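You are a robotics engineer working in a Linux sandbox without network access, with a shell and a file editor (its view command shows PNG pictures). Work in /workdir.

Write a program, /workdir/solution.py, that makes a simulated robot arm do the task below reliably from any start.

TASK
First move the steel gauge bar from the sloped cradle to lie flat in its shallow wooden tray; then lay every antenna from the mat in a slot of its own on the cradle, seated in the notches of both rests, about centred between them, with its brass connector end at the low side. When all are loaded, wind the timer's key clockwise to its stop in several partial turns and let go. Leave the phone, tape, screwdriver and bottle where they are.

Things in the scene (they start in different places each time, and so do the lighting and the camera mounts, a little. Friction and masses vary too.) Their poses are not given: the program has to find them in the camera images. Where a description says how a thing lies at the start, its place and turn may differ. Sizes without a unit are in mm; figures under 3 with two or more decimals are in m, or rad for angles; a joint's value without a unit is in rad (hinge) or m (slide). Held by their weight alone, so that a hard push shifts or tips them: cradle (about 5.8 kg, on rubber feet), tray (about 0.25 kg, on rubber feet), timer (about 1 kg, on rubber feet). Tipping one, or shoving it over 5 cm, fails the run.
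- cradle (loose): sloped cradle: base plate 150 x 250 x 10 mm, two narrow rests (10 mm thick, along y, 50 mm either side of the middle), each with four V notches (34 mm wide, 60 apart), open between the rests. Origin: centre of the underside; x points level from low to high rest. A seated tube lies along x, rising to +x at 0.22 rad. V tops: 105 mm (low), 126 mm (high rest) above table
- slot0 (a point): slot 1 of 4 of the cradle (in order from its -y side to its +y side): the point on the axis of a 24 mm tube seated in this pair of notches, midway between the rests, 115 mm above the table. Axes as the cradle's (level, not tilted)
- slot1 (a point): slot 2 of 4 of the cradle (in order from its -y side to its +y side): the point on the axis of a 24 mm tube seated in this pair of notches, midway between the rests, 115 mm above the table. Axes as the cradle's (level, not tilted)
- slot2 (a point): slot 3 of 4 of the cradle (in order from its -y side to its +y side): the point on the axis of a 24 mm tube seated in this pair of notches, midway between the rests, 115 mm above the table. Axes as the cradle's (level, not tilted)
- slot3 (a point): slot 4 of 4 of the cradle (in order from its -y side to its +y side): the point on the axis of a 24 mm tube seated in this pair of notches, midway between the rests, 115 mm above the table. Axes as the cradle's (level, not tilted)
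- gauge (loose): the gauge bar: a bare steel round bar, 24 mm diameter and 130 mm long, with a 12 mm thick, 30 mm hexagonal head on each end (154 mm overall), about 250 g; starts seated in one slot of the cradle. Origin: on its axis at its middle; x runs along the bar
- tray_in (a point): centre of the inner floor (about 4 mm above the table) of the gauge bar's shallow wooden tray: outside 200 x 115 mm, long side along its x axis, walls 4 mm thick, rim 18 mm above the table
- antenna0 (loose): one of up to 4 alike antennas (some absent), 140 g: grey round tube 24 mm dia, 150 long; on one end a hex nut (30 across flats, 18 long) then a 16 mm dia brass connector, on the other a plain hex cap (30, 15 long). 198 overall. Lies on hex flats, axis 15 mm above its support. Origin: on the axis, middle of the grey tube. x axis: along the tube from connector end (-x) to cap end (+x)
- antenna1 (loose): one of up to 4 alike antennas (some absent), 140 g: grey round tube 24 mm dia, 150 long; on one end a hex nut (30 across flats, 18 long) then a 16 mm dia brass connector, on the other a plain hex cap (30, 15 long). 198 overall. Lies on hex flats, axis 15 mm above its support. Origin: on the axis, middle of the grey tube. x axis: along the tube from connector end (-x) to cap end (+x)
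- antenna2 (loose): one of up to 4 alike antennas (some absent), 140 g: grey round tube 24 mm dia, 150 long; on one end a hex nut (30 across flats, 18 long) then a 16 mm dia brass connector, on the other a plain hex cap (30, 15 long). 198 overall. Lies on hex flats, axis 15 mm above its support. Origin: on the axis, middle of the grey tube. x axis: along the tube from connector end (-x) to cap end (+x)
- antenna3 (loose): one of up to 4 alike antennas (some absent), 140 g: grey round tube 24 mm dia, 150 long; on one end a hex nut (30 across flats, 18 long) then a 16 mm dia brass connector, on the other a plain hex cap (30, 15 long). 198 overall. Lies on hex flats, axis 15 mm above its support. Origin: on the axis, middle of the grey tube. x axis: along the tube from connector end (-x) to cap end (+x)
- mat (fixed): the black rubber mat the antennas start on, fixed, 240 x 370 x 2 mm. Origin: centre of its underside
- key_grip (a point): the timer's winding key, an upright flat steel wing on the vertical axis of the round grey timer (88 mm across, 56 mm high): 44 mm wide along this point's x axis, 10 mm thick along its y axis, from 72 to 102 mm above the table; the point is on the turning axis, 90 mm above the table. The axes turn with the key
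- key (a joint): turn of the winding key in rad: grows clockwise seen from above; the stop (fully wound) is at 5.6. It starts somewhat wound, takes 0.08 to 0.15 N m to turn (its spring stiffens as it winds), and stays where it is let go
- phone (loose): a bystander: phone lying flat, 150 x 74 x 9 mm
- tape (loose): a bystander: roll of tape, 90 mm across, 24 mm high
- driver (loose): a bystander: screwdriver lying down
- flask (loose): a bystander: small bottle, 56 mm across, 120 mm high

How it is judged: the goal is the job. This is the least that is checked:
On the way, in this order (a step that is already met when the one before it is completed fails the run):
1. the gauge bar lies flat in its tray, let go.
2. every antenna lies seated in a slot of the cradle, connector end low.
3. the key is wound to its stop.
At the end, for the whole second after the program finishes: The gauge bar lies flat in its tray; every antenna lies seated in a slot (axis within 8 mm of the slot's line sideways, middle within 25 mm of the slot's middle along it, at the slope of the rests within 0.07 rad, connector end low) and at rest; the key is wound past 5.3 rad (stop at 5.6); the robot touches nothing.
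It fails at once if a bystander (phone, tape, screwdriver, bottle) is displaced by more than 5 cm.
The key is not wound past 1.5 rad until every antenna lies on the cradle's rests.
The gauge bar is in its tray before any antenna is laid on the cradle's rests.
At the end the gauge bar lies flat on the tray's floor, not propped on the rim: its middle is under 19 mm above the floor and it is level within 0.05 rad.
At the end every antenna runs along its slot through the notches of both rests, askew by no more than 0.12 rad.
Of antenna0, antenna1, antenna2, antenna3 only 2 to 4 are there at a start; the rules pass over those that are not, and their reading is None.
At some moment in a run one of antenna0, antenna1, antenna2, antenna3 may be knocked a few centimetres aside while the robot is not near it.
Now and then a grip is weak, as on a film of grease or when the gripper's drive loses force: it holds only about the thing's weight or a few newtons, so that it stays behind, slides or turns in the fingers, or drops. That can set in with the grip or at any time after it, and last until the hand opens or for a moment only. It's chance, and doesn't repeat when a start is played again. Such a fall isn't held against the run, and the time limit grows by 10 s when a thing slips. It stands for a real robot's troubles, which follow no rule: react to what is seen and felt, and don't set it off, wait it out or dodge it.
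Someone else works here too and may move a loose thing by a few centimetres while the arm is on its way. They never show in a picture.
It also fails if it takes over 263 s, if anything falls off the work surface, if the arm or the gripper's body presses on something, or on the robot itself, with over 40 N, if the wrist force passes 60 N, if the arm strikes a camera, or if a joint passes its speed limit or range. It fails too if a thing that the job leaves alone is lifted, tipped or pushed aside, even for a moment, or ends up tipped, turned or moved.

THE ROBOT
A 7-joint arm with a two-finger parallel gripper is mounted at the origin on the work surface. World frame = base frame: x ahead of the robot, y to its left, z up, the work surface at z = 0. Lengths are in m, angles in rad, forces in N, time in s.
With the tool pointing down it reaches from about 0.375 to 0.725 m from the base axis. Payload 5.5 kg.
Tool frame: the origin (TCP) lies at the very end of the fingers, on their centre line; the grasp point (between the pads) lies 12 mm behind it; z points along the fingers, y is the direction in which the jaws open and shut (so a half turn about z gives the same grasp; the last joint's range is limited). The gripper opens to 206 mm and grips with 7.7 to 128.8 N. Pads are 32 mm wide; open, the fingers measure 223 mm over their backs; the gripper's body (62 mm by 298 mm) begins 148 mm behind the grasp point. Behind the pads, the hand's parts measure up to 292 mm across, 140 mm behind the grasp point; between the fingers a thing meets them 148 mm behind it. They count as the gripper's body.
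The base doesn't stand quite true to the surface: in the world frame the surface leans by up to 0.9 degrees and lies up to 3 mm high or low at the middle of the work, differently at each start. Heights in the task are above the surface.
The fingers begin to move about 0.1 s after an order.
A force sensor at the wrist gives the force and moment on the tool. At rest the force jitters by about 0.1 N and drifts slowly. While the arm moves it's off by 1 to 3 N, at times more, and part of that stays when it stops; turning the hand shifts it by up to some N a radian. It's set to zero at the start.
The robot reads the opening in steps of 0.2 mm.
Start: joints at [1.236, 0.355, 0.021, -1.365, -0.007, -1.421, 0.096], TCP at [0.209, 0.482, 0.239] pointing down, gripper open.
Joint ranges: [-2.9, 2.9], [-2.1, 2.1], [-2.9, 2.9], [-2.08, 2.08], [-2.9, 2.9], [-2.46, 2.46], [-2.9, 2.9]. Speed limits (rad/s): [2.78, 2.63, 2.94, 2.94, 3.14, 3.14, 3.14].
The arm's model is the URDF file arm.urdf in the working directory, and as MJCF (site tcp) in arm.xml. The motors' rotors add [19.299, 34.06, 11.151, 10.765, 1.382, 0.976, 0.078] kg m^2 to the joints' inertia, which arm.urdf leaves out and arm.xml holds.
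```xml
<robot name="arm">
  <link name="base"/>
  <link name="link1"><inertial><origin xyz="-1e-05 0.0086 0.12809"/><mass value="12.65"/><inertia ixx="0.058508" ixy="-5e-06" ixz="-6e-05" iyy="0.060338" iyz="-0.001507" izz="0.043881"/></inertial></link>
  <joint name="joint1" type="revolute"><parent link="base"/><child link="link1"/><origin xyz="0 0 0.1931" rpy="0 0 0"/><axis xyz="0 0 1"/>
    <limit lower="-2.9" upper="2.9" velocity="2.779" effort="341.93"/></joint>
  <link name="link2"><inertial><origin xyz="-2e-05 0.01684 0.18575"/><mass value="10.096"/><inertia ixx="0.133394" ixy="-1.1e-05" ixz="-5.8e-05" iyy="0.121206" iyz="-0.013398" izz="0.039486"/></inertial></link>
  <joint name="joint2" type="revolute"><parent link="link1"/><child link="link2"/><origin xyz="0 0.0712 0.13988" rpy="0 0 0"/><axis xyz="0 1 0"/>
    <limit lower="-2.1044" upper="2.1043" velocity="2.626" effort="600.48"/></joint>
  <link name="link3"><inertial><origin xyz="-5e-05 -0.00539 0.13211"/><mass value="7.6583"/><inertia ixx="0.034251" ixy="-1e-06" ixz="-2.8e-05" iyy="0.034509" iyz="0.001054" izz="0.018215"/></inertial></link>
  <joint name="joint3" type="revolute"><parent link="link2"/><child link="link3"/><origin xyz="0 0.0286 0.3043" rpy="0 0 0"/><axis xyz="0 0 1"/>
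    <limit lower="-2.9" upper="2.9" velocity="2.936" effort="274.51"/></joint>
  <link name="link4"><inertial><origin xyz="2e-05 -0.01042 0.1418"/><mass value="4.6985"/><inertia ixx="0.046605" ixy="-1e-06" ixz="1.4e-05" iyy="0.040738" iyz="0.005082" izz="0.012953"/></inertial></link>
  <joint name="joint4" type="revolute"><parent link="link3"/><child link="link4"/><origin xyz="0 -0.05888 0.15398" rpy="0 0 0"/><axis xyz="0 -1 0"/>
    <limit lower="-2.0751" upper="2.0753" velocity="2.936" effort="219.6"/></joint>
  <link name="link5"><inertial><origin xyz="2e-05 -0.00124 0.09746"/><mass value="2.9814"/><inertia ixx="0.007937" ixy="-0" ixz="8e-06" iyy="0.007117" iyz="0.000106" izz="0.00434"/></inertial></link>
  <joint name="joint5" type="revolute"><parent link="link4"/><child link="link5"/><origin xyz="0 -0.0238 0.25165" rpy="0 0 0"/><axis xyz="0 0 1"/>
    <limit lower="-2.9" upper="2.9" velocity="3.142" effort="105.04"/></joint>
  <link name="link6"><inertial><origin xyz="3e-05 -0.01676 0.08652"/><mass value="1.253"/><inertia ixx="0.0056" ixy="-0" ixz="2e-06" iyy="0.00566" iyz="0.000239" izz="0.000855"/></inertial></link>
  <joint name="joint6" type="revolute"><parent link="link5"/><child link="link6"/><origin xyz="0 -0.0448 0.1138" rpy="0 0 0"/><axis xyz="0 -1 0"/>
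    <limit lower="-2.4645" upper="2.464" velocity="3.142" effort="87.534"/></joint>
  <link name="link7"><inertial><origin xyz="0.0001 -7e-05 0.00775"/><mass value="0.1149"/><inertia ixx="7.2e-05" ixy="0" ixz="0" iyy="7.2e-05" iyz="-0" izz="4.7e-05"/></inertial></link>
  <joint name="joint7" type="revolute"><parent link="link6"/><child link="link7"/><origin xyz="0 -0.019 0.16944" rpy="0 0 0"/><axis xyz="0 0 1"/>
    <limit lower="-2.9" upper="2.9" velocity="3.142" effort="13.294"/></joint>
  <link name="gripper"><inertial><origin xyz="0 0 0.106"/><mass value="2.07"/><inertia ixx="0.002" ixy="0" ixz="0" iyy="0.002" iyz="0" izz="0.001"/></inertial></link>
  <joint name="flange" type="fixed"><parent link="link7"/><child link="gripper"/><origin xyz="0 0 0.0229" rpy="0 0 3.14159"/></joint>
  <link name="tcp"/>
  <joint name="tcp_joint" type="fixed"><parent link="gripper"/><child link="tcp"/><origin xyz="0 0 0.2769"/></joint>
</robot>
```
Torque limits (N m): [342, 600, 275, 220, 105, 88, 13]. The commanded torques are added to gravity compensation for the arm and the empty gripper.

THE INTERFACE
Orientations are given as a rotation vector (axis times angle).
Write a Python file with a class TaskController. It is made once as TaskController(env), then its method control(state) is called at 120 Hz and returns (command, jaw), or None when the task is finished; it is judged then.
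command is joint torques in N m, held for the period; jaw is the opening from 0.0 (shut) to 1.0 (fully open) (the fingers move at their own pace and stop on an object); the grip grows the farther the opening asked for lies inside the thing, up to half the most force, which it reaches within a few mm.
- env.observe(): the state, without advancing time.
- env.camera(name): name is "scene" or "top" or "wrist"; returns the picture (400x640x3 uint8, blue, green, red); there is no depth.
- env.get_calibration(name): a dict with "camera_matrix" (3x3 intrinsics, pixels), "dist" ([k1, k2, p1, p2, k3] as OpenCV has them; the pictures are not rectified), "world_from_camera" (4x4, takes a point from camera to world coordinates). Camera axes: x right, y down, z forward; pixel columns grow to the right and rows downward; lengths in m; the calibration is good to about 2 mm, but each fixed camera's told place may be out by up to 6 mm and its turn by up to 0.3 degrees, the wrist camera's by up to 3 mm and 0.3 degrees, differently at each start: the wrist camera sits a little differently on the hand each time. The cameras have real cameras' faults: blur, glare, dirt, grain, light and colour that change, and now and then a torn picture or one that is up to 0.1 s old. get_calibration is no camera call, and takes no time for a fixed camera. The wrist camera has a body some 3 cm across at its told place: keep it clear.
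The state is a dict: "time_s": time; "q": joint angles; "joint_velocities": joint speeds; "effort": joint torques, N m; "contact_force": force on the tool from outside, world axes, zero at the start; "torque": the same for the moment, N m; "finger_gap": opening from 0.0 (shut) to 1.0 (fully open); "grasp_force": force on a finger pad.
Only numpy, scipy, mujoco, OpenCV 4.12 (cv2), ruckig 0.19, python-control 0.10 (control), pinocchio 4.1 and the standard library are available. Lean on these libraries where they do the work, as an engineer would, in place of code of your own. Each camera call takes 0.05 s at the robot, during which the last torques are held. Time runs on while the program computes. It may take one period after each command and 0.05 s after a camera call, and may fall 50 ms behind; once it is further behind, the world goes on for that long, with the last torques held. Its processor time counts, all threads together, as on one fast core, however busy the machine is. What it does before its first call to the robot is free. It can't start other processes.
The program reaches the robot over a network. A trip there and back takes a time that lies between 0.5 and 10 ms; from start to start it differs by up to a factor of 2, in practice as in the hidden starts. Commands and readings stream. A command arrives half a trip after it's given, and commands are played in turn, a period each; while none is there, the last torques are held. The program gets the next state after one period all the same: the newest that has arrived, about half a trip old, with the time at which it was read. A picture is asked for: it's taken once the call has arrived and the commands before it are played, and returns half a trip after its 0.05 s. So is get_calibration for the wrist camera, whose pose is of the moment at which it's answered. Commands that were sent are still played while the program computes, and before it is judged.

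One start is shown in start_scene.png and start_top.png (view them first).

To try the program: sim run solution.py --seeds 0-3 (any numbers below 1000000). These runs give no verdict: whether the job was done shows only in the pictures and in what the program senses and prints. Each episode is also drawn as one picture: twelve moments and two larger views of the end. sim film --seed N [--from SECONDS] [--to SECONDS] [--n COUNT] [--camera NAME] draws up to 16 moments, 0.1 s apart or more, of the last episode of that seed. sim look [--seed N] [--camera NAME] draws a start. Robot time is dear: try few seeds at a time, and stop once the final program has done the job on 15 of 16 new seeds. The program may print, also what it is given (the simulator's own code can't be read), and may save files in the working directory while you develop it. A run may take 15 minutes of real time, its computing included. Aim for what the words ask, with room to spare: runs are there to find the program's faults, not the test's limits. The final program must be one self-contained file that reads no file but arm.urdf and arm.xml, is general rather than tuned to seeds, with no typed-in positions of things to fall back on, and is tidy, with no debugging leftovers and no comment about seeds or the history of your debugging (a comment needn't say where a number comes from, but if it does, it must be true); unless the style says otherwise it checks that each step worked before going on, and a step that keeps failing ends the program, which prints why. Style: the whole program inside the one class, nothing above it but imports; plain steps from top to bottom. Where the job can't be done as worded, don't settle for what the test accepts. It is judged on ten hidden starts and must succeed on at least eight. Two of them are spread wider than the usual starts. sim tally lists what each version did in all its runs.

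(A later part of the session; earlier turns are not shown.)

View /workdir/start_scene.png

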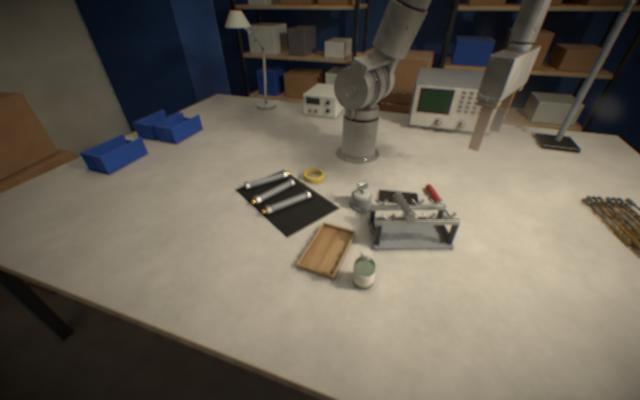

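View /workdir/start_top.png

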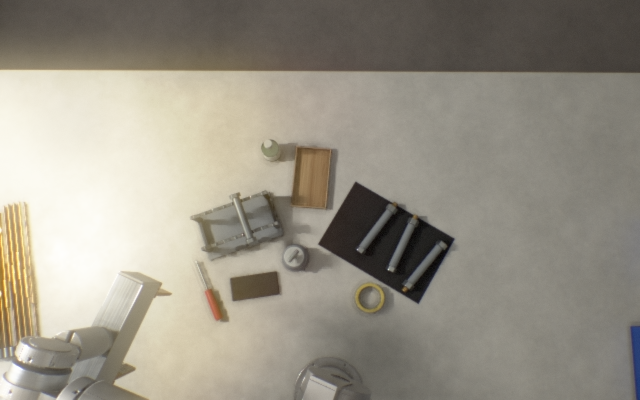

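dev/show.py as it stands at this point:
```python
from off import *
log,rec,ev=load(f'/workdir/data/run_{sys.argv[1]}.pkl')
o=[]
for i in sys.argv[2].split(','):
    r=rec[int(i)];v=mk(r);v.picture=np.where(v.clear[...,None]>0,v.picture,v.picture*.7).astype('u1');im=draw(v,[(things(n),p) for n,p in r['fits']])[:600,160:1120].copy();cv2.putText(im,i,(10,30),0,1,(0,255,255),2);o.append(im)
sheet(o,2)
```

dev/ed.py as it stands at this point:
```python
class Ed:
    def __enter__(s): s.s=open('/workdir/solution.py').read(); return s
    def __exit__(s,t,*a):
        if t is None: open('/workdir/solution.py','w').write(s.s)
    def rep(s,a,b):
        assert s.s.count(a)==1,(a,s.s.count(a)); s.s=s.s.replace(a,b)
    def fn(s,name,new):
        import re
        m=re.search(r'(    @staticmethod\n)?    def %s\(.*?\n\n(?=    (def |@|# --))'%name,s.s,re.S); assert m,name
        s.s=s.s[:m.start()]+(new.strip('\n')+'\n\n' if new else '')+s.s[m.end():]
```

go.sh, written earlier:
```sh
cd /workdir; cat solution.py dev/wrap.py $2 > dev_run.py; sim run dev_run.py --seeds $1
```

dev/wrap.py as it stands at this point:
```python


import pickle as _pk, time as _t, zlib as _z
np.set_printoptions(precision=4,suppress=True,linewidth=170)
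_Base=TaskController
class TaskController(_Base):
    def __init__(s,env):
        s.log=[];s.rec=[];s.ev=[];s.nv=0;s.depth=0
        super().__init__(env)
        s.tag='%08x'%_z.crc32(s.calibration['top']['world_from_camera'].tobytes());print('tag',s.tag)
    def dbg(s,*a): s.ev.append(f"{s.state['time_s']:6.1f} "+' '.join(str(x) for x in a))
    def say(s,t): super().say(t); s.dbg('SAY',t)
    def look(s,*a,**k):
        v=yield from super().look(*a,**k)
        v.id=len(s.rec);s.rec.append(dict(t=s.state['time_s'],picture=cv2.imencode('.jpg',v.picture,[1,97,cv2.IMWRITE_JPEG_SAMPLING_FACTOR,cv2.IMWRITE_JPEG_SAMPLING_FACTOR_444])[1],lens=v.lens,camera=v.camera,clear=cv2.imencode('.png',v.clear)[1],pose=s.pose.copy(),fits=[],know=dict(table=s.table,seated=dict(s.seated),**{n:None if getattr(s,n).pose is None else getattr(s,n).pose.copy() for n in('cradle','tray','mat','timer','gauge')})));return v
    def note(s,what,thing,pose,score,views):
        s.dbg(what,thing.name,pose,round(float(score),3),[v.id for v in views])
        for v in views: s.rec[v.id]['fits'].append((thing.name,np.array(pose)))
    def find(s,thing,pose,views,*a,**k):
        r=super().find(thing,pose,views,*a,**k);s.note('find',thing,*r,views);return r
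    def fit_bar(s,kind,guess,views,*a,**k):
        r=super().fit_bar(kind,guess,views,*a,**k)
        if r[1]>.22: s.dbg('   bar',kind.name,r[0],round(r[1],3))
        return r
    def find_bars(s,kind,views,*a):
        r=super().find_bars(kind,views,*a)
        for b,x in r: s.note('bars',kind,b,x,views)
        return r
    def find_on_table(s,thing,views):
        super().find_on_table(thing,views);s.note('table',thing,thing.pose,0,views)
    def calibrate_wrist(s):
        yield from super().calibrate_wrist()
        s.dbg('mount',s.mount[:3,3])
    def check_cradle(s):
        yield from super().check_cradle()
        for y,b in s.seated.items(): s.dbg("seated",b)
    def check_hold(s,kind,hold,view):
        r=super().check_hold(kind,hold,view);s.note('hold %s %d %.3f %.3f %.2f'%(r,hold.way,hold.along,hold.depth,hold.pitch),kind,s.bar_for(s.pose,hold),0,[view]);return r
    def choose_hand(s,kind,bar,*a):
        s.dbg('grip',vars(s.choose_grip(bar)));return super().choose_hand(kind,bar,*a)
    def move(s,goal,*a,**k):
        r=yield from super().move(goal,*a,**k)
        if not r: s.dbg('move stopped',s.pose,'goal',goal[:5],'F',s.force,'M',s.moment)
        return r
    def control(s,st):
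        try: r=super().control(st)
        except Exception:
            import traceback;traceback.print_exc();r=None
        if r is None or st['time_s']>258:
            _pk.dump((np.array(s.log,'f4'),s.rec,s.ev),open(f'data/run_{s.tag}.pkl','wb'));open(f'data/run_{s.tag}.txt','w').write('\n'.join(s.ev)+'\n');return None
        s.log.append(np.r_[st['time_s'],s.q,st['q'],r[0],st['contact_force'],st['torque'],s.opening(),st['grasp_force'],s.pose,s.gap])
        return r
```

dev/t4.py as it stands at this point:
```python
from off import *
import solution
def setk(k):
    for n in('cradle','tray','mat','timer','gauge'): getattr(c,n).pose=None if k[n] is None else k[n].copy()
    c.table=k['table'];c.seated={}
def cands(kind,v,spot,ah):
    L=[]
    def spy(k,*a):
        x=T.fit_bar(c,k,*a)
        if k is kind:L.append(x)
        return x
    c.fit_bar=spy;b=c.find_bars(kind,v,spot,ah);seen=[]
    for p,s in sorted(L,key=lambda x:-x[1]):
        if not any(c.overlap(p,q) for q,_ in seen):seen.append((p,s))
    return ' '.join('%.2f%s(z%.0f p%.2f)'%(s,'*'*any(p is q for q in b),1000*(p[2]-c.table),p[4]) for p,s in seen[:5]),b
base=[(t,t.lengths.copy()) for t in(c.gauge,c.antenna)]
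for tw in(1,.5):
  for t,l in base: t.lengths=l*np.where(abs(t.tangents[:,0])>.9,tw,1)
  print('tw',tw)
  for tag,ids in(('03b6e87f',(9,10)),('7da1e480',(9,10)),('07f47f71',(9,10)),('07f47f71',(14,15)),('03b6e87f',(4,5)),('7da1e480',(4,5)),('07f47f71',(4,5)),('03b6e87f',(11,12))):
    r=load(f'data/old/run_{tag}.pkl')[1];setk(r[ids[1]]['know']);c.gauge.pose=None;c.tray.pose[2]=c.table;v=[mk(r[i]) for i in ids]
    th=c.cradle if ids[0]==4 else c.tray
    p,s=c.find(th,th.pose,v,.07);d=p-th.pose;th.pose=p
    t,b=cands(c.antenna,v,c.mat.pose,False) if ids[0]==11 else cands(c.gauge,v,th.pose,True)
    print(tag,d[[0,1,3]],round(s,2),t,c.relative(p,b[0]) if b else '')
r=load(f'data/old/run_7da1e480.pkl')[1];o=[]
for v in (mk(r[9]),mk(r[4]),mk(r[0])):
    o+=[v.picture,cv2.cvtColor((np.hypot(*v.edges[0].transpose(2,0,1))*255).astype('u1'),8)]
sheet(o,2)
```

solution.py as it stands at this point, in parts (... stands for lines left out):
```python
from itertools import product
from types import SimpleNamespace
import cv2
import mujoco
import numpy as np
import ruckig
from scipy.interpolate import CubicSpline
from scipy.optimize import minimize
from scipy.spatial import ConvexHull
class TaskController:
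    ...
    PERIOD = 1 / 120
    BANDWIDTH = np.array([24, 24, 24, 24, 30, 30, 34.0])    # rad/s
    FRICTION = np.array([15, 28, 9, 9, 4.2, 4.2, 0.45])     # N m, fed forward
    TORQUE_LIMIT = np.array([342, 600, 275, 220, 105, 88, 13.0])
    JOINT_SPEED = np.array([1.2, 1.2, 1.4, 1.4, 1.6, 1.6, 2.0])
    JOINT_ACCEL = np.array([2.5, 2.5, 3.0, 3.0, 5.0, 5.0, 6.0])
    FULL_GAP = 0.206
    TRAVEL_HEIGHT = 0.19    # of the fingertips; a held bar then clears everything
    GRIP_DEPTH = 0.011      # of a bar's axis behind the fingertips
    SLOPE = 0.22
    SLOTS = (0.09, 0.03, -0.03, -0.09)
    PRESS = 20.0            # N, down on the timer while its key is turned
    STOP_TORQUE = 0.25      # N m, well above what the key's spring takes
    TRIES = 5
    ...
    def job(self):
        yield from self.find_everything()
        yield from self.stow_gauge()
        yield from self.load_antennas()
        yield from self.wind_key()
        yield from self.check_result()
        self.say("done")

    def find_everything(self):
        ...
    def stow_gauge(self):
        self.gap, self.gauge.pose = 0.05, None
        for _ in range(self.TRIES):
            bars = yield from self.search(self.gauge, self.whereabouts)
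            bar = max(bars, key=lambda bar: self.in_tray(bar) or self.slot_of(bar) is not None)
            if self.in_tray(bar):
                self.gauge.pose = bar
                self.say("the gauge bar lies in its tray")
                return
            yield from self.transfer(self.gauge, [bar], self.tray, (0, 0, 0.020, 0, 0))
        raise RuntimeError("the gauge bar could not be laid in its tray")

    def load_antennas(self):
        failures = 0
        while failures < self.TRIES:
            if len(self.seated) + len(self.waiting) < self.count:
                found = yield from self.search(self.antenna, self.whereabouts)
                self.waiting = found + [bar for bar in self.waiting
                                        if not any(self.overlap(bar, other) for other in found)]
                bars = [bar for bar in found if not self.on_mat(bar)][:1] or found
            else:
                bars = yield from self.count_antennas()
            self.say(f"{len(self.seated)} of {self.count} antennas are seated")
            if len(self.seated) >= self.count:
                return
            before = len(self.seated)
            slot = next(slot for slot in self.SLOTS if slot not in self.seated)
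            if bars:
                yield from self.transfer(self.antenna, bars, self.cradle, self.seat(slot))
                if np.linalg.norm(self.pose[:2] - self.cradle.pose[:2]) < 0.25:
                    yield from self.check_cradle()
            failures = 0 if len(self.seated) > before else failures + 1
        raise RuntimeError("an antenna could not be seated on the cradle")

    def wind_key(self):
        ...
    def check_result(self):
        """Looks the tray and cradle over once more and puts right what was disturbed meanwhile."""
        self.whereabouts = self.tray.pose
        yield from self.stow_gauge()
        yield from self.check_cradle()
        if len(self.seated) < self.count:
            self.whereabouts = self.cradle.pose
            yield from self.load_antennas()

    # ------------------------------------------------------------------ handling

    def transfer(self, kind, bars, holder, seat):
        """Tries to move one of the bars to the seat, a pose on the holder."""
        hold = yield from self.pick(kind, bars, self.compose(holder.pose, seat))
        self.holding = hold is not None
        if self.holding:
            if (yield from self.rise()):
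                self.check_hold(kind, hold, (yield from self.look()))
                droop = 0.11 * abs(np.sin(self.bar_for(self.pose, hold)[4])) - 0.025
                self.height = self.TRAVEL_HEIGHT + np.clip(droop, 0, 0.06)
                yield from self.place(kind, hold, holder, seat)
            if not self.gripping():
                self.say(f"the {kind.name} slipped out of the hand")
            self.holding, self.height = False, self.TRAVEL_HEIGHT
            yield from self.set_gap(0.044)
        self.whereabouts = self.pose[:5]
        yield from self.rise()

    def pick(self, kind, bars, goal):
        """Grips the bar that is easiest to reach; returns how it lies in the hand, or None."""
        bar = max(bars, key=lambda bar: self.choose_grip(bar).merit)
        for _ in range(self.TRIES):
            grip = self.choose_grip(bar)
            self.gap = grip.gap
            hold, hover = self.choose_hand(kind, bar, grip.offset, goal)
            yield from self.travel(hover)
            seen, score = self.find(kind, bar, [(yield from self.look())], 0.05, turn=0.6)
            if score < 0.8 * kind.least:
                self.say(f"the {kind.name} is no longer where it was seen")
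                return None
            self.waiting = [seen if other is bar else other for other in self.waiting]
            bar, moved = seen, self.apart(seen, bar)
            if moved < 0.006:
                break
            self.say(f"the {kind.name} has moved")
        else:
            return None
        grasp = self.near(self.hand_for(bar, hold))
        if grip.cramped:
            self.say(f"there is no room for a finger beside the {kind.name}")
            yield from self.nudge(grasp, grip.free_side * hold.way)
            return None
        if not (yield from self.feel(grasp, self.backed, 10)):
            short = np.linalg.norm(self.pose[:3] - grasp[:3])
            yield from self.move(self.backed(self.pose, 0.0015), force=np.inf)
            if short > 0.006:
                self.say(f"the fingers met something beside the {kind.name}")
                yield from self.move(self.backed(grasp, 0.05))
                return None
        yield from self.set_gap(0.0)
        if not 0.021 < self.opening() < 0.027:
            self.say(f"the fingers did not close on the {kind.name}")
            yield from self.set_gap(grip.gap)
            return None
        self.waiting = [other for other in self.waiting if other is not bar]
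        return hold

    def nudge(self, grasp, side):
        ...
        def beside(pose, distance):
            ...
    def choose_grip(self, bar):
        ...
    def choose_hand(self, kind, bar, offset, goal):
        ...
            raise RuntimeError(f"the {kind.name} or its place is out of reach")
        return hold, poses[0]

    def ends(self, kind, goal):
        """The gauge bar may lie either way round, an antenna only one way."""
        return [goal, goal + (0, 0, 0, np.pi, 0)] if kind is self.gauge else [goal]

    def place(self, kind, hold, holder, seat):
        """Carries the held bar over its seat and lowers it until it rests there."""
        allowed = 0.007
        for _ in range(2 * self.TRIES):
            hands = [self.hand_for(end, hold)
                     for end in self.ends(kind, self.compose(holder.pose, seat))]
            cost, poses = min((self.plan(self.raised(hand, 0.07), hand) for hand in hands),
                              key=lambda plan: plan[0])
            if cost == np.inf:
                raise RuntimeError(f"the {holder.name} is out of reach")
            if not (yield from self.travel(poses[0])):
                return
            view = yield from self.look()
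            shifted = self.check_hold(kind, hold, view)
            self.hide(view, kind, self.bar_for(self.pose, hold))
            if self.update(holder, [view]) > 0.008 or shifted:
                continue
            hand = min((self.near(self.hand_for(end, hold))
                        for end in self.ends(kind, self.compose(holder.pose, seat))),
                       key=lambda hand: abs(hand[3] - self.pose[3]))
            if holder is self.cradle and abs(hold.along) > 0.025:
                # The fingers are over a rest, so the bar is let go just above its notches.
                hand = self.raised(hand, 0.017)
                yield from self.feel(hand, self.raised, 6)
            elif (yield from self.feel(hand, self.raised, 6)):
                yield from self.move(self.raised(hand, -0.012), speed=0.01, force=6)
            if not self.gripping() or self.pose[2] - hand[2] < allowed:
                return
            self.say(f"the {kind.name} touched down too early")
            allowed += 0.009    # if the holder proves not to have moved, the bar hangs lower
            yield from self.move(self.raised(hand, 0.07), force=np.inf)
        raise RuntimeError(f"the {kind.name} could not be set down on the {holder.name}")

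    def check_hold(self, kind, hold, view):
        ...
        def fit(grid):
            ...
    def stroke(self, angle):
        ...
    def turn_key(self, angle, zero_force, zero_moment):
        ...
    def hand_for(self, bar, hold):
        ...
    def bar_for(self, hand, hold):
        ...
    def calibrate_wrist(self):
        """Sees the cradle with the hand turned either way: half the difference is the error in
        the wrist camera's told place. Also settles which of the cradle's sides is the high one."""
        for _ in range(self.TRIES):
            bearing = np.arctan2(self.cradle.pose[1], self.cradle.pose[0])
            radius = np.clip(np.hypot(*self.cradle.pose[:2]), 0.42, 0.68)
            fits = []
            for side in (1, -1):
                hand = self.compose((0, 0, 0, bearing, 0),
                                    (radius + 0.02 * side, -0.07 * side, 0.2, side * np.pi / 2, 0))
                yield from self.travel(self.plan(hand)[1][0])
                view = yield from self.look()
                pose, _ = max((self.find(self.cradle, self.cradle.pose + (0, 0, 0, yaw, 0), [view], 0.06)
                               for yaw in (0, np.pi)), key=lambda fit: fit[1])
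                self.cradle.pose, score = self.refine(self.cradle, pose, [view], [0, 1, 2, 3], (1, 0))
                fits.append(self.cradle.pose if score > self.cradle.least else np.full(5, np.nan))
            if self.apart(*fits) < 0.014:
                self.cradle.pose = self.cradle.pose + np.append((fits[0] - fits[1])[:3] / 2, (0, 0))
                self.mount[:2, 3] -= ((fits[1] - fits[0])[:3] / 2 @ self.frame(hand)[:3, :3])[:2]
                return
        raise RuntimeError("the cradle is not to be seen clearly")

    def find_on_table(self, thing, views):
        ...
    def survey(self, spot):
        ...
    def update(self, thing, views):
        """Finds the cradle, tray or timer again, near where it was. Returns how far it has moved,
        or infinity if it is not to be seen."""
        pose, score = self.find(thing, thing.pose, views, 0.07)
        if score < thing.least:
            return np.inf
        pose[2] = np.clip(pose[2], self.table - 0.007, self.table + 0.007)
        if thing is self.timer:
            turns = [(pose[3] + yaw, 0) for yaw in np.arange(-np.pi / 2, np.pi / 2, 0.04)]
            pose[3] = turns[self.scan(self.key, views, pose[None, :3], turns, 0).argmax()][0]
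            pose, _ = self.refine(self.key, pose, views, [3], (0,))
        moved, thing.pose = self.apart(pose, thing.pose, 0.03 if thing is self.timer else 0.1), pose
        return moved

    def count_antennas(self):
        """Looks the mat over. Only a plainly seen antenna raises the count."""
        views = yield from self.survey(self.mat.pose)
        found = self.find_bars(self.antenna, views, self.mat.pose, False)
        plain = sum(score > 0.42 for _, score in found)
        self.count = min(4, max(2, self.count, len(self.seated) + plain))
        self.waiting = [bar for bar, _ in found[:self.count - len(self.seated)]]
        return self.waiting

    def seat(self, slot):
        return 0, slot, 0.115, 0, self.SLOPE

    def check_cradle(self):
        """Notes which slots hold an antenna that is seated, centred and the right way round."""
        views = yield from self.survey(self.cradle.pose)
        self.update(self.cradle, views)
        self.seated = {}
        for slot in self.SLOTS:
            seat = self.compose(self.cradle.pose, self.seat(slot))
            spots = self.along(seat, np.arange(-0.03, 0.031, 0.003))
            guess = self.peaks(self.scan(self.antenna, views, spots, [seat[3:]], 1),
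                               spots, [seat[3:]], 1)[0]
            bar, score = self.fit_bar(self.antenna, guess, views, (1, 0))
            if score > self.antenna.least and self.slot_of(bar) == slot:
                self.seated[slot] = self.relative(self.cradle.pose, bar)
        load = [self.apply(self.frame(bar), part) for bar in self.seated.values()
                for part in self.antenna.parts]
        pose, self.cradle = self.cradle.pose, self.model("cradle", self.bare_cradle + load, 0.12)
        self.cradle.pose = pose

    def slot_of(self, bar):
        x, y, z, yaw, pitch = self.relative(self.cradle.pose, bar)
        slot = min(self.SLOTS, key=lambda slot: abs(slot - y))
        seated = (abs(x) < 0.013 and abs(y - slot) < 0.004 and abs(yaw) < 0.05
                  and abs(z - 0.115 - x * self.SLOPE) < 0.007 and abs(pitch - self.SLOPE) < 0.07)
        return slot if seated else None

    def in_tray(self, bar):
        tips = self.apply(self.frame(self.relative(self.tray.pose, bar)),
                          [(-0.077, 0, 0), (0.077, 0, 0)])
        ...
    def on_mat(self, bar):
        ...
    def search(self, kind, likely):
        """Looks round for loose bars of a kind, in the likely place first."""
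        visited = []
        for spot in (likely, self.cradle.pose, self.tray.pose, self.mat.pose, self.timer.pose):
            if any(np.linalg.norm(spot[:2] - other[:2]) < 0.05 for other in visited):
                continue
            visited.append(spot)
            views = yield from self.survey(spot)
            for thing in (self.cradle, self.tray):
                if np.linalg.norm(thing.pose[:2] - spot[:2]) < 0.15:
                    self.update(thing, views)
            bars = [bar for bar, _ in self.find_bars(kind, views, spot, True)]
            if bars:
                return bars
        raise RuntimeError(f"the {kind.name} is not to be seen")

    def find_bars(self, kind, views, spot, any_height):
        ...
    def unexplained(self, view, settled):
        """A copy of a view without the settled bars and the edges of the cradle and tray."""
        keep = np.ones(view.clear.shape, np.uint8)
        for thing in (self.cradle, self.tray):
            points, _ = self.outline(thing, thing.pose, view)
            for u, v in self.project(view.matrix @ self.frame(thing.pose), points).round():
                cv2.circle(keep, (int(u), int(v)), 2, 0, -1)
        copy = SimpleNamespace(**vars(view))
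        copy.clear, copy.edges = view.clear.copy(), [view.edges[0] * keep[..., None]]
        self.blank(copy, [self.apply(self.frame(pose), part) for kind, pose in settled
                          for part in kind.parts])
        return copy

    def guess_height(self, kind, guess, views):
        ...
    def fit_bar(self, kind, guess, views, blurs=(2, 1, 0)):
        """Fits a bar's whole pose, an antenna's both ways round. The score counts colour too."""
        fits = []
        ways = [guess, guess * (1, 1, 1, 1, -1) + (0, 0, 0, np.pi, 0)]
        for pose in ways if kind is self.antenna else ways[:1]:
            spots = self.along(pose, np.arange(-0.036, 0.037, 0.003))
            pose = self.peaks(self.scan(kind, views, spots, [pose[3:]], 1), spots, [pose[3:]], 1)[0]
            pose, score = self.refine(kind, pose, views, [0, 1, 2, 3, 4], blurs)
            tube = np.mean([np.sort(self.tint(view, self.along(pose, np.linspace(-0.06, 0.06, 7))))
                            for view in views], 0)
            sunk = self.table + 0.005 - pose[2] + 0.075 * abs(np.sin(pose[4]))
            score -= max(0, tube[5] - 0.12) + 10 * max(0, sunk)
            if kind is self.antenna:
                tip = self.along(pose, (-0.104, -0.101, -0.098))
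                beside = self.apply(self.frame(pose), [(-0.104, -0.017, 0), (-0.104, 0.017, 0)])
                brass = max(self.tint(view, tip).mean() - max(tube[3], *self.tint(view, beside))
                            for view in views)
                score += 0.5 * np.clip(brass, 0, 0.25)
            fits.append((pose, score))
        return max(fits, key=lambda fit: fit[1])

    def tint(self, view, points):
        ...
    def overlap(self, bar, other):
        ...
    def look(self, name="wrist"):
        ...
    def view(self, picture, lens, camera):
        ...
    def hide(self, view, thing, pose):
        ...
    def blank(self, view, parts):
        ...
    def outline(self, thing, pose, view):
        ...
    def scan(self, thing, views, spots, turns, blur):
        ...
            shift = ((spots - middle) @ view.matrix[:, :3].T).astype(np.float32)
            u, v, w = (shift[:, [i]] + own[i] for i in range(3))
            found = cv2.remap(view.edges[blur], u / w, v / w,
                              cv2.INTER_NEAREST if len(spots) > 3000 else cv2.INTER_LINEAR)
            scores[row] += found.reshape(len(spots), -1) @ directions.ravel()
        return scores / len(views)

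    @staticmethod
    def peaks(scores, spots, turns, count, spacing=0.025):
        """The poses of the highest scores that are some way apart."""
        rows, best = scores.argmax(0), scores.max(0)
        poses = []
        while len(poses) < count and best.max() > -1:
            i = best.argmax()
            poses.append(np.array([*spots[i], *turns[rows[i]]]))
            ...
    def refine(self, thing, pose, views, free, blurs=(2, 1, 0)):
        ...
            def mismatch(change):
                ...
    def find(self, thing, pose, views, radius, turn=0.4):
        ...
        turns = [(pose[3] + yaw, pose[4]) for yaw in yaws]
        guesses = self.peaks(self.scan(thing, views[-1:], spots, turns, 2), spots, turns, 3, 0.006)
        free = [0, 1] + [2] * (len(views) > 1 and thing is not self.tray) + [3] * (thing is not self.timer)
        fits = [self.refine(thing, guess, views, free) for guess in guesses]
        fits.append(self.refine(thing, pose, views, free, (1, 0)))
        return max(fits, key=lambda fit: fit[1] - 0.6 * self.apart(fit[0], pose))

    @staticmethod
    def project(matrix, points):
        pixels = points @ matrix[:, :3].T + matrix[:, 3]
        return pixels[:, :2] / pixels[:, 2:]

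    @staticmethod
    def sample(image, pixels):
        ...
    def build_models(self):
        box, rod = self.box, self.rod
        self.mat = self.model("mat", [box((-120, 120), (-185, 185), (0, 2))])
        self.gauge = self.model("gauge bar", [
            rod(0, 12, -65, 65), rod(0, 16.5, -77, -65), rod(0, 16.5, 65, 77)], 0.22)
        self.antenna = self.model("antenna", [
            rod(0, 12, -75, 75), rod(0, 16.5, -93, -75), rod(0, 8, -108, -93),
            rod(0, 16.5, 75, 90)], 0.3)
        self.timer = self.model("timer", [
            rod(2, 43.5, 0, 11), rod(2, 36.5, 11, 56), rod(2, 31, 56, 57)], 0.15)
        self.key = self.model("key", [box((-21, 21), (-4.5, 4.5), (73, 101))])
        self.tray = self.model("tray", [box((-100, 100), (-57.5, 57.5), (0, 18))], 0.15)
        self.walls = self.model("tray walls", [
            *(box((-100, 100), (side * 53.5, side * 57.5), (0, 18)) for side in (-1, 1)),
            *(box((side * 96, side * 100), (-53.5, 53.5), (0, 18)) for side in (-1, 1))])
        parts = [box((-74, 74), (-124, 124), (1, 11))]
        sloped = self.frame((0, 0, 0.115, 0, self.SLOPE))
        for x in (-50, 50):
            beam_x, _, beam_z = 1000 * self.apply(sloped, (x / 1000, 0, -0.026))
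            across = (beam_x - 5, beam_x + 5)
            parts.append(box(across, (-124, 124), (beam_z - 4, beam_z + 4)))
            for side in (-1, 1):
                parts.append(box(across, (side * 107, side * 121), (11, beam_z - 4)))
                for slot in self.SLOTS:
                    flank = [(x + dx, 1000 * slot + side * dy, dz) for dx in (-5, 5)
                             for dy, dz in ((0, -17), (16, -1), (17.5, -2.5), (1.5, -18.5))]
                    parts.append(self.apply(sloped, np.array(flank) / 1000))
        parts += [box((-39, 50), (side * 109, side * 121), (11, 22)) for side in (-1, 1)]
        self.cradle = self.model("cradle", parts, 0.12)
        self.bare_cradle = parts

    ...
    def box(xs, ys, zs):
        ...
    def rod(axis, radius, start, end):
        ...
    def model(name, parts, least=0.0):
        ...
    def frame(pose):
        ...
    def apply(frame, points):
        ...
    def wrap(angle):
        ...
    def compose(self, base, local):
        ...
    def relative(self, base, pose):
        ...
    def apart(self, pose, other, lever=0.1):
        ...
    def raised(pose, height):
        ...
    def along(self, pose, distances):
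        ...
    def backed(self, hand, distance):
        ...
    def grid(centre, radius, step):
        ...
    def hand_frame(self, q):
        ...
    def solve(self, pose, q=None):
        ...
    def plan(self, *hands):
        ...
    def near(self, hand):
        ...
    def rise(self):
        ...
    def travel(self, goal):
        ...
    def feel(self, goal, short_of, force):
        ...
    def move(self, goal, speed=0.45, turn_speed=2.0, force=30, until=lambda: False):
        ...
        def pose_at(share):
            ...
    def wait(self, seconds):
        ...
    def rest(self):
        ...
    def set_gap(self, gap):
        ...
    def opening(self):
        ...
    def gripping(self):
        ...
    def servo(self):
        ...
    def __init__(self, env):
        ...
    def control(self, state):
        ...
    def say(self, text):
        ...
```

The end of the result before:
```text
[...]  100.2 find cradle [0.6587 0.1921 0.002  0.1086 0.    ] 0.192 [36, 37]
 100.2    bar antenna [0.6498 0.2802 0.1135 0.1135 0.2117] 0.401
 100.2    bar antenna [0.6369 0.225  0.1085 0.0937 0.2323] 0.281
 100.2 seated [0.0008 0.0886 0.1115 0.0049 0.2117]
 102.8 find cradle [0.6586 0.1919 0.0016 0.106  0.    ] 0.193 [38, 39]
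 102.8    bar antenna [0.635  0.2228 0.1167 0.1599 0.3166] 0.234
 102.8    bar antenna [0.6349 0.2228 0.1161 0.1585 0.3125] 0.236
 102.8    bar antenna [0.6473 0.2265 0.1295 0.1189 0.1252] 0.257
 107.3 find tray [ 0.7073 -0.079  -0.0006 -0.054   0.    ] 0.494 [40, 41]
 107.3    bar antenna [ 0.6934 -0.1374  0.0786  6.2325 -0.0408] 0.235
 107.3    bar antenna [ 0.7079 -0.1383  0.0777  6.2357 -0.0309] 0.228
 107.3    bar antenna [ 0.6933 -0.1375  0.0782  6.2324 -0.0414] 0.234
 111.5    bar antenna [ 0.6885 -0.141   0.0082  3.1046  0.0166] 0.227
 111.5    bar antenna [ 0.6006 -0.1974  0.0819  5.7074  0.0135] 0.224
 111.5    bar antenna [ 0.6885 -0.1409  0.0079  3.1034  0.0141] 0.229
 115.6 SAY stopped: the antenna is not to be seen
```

```bash
cd /workdir; cp data/run_*.pkl data/old; python dev/show.py 4d77c161 21,24,25,38
```

View /workdir/m.png

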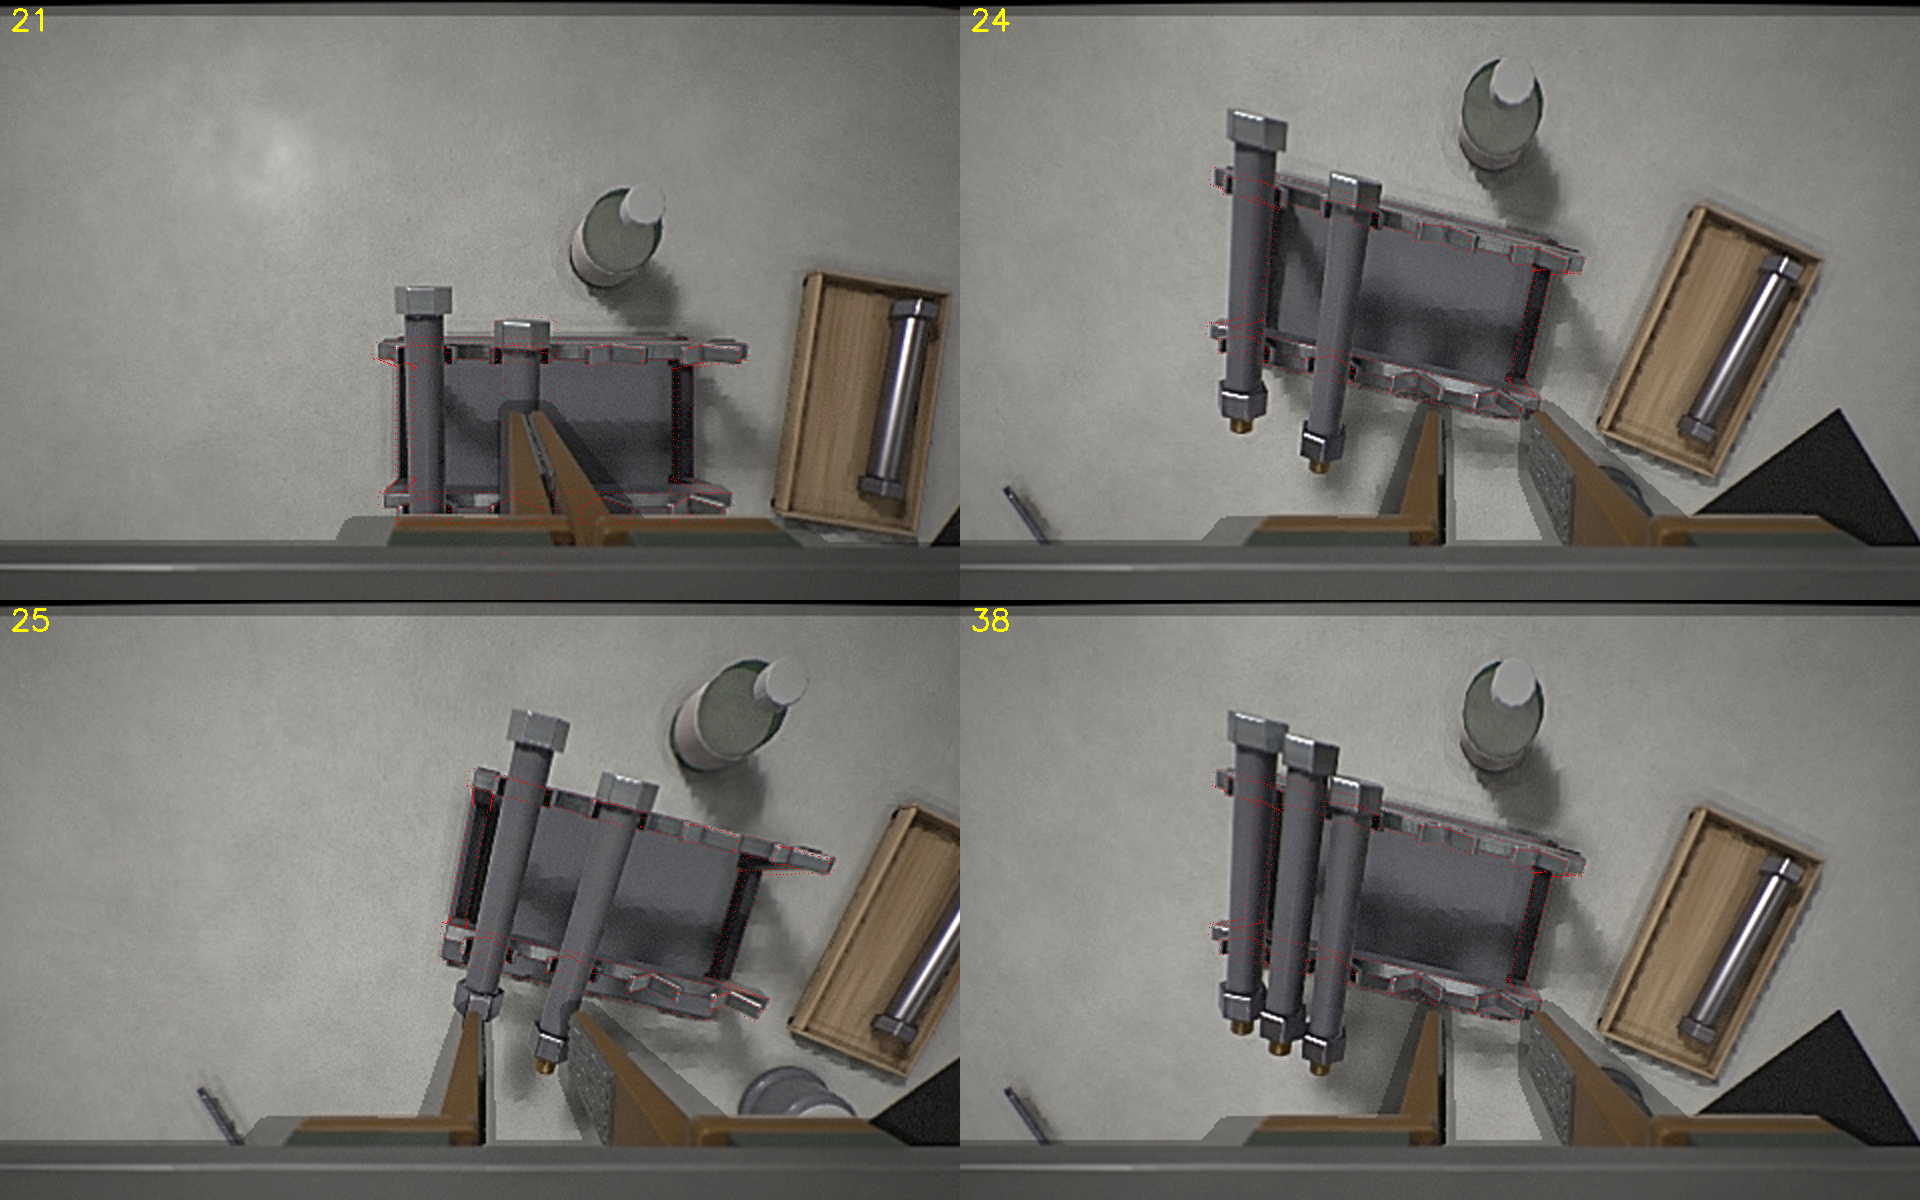

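```bash
cd /workdir/dev; python - <<'E'
from ed import Ed
with Ed() as e:
    e.fn('load_antennas','''
    def load_antennas(self, astray=()):
        """Antennas that lie badly on the cradle come first, then lost ones, then those on the mat."""
        failures = 0
        while failures < self.TRIES:
            if astray:
                bars = astray
            elif len(self.seated) + len(self.waiting) < self.count:
                found = yield from self.search(self.antenna, self.whereabouts)
                self.note_waiting(found)
                bars = [bar for bar in found if not self.on_mat(bar)][:1] or found
            else:
                bars = yield from self.count_antennas()
            self.say(f"{len(self.seated)} of {self.count} antennas are seated")
            if len(self.seated) >= self.count and not bars:
                return
            before, astray = len(self.seated), ()
            seats = [self.seat(slot) for slot in self.SLOTS if slot not in self.seated]
            if bars and seats:
                yield from self.transfer(self.antenna, bars, self.cradle, seats)
                if np.linalg.norm(self.pose[:2] - self.cradle.pose[:2]) < 0.25:
                    astray = yield from self.check_cradle()
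            failures = 0 if len(self.seated) > before else failures + 1
        raise RuntimeError("an antenna could not be seated on the cradle")
''')
    e.rep('''        yield from self.check_cradle()
        if len(self.seated) < self.count:
            self.whereabouts = self.cradle.pose
            yield from self.load_antennas()
''','''        astray = yield from self.check_cradle()
        if len(self.seated) < self.count:
            self.whereabouts = self.cradle.pose
            yield from self.load_antennas(astray)
''')
    e.rep("self.tray, (0, 0, 0.020, 0, 0))","self.tray, [(0, 0, 0.020, 0, 0)])")
    e.rep('''    def transfer(self, kind, bars, holder, seat):
        """Tries to move one of the bars to the seat, a pose on the holder."""
        hold = yield from self.pick(kind, bars, self.compose(holder.pose, seat))''','''    def transfer(self, kind, bars, holder, seats):
        """Tries to move one of the bars to one of the seats, which are poses on the holder."""
        hold = yield from self.pick(kind, bars, self.compose(holder.pose, seats[0]))''')
    e.rep("self.place(kind, hold, holder, seat)","self.place(kind, hold, holder, seats)")
    e.rep('''    def place(self, kind, hold, holder, seat):
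        """Carries the held bar over its seat and lowers it until it rests there."""
        allowed = 0.007
        for _ in range(2 * self.TRIES):
''','''    def place(self, kind, hold, holder, seats):
        """Carries the held bar over a seat and lowers it until it rests there. After an early
        touchdown it looks again and allows for a bar that hangs low, then tries the next seat."""
        early = 0
        for _ in range(2 * self.TRIES):
            seat, allowed = seats[early // 2 % len(seats)], (0.007, 0.014)[early % 2]
''')
    e.rep("            allowed += 0.009    # if the holder proves not to have moved, the bar hangs lower\n","            early += 1\n")
    e.rep('''            view = yield from self.look()
            shifted =''','''            view = yield from self.look()
            if not self.gripping():
                return
            shifted =''')
    e.fn('check_cradle','''
    def check_cradle(self):
        """Notes which slots hold an antenna that is seated, centred and the right way round.
        Returns the poses of the antennas that lie in the slots in any other way."""
        views = yield from self.survey(self.cradle.pose)
        self.update(self.cradle, views)
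        fits = []
        for slot in self.SLOTS:
            seat = self.compose(self.cradle.pose, self.seat(slot))
            fits.append(self.fit_bar(self.antenna, seat, views, (1, 0)))
        bars = [bar for bar, score in fits if score > self.antenna.least]
        self.seated = {self.slot_of(bar): self.relative(self.cradle.pose, bar)
                       for bar in bars if self.slot_of(bar) is not None}
        astray = [bar for bar in bars
                  if not any(self.overlap(bar, other) for other in bars if self.slot_of(other))]
        self.waiting = [bar for bar in self.waiting if self.on_mat(bar)] + astray
        self.load_cradle_model()
        return astray

    def note_waiting(self, bars):
        self.waiting = bars + [bar for bar in self.waiting
                               if not any(self.overlap(bar, other) for other in bars)]
''')
    e.rep('''    @staticmethod
    def box(''','''    def load_cradle_model(self):
        """Makes the seated antennas part of the cradle's model."""
        load = [self.apply(self.frame(bar), part) for bar in self.seated.values()
                for part in self.antenna.parts]
        loaded = self.model("cradle", self.bare_cradle + load, self.cradle.least)
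        vars(self.cradle).update(vars(loaded), pose=self.cradle.pose)

    @staticmethod
    def box(''')
    e.rep("score += 0.5 * np.clip(brass, 0, 0.25)","score += np.clip(brass - 0.03, 0, 0.15)")
    e.rep("score > 0.42","score > 0.44")
    e.rep('''        found = self.find_bars(self.antenna, views, self.mat.pose, False)
''','''        self.update(self.mat, views)
        found = self.find_bars(self.antenna, views, self.mat.pose, False)
''')
    e.rep("(-185, 185), (0, 2))])","(-185, 185), (0, 2))], 0.2)")
    e.rep('''        for thing in (self.cradle, self.tray):
            points''','''        for thing in (self.cradle, self.tray, self.mat):
            points''')
    e.rep("the edges of the cradle and tray","the edges of cradle, tray and mat")
    e.rep("Finds the cradle, tray or timer again","Finds one of the big things again")
    e.fn('nudge','''
    def make_room(self, grasp, side):
        """Pinches a bar by its shoulders with the very fingertips and shifts it sideways."""
        yield from self.set_gap(0.021)
        yield from self.feel(self.backed(grasp, 0.013), self.backed, 4)
        yield from self.move(self.backed(self.pose, 0.0003), force=np.inf)
        yield from self.set_gap(0.0)
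        for step in ((0, 0, 0.004), (0, side * 0.022, 0), (0, 0, -0.002)):
            yield from self.move(np.append(self.apply(self.frame(self.pose), step), self.pose[3:]),
                                 speed=0.08, force=25)
        yield from self.set_gap(0.03)
''')
    e.rep("self.nudge(","self.make_room(")
E
cd ..; sed -i 's/        yield from super().check_cradle()/        r=yield from super().check_cradle()/; s/\(.*s.dbg("seated",b)\)/\1\n        s.dbg("astray",r);return r/' dev/wrap.py
cat > dev/t5.py <<'E'
from t4h import *
for tag,ids,seated in(('4d77c161',(24,25),1),('4d77c161',(26,27),1),('4d77c161',(28,29),1),('4d77c161',(38,39),1),('4d77c161',(42,43),1),('4d77c161',(44,45),1)):
    r=load(f'data/old/run_{tag}.pkl')[1];k=r[ids[1]]['know'];setk(k);c.seated=k['seated'];c.load_cradle_model();v=[mk(r[i]) for i in ids]
    spot=(v[0].camera[:3,3]+v[1].camera[:3,3])/2
    c.update(c.mat,v) if ids[0] in(28,42) else 0
    print(ids,cands(c.antenna,v,spot,True)[0])
E
sed -n '1,/return /p' dev/t4.py | head -11 > dev/t4h.py; cat >> dev/t4h.py <<'E'
    c.fit_bar=spy;b=c.find_bars(kind,v,spot,ah);seen=[]
    for p,s in sorted(L,key=lambda x:-x[1]):
        if not any(c.overlap(p,q) for q,_ in seen):seen.append((p,s))
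    return ' '.join('%.2f%s(z%.0f p%.2f)'%(s,'*'*any(p is q for q,_ in b),1000*(p[2]-c.table),p[4]) for p,s in seen[:5]),b
E
python dev/t5.py; sh dev/go.sh 7;  sh dev/go.sh 5 dev/d1.py
```

```text
(24, 25) 0.30(z112 p0.24) 0.11(z123 p0.36) 0.07(z12 p-0.01) 0.06(z98 p-0.17) 0.01(z3 p0.07)
(26, 27) 0.24(z79 p-0.03) 0.16(z94 p-0.38) 0.13(z0 p-0.03) 0.08(z-3 p0.01) 0.07(z45 p0.61)
(28, 29) 0.59*(z10 p-0.01) 0.34*(z78 p0.01) 0.19(z22 p-0.08) 0.08(z8 p0.15) 0.06(z9 p0.18)
(38, 39) 0.29(z54 p0.10) 0.22(z157 p0.69) 0.08(z39 p-0.52) 0.06(z104 p-0.20)
(42, 43) 0.22(z9 p0.02) 0.16(z105 p0.00) 0.10(z47 p-0.46) 0.08(z67 p-0.30) -0.23(z14 p-0.53)
(44, 45) 0.36*(z26 p0.27) 0.13(z6 p-0.02) 0.13(z85 p0.70) 0.10(z66 p0.40) 0.09(z6 p0.04)
seed 7: ran (183.27 s, 12.8 s of it while the program computed)
  peaks (forces smoothed over 0.04 s; joint_speed as a share of its limit): {'wrist_N': 34.38, 'joint_speed': 0.64}; upsets: ['antenna1 knocked at 29.2 s']
  printed:
    tag 44094f07
      28.6 s  the gauge bar lies in its tray
      32.6 s  0 of 4 antennas are seated
      52.7 s  1 of 4 antennas are seated
      72.8 s  2 of 4 antennas are seated
      75.7 s  there is no room for a finger beside the antenna
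      84.4 s  2 of 4 antennas are seated
      95.1 s  the antenna has shifted in the hand
      99.0 s  the antenna touched down too early
     111.6 s  3 of 4 antennas are seated
     133.6 s  4 of 4 antennas are seated
     147.4 s  the key has turned 1.90 rad
     158.2 s  the key has turned 3.80 rad
     168.2 s  the key has turned 5.51 rad, to its stop
     174.4 s  the key has turned 5.60 rad, to its stop
     177.5 s  the gauge bar lies in its tray
     181.3 s  done
seed 7 drawn, picture: /workdir/pics/film_52_7.png
1 run
seed 5: ran (155.82 s, 10.45 s of it while the program computed)
  peaks (forces smoothed over 0.04 s; joint_speed as a share of its limit): {'wrist_N': 40.43, 'joint_speed': 0.64}; upsets: ['antenna3 knocked at 80.4 s']
  printed:
    tag 4d77c161
      20.9 INJECT [ 0.708  -0.078   0.1896 -0.0421  0.      0.    ]
      21.6 s  the gauge bar slipped out of the hand
      25.7 s  the gauge bar lies in its tray
      29.7 s  0 of 3 antennas are seated
      49.6 s  1 of 3 antennas are seated
      60.3 INJECT [0.6579 0.2222 0.19   0.1061 0.22   0.    ]
      60.9 s  the antenna slipped out of the hand
      64.6 s  1 of 3 antennas are seated
      83.0 s  2 of 3 antennas are seated
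     105.5 s  3 of 3 antennas are seated
     119.4 s  the key has turned 1.90 rad
     130.1 s  the key has turned 3.80 rad
     138.3 s  the key has turned 5.34 rad, to its stop
     146.6 s  the key has turned 5.46 rad, to its stop
     150.0 s  the gauge bar lies in its tray
     154.0 s  done
seed 5 drawn, picture: /workdir/pics/film_53_5.png
1 run
```

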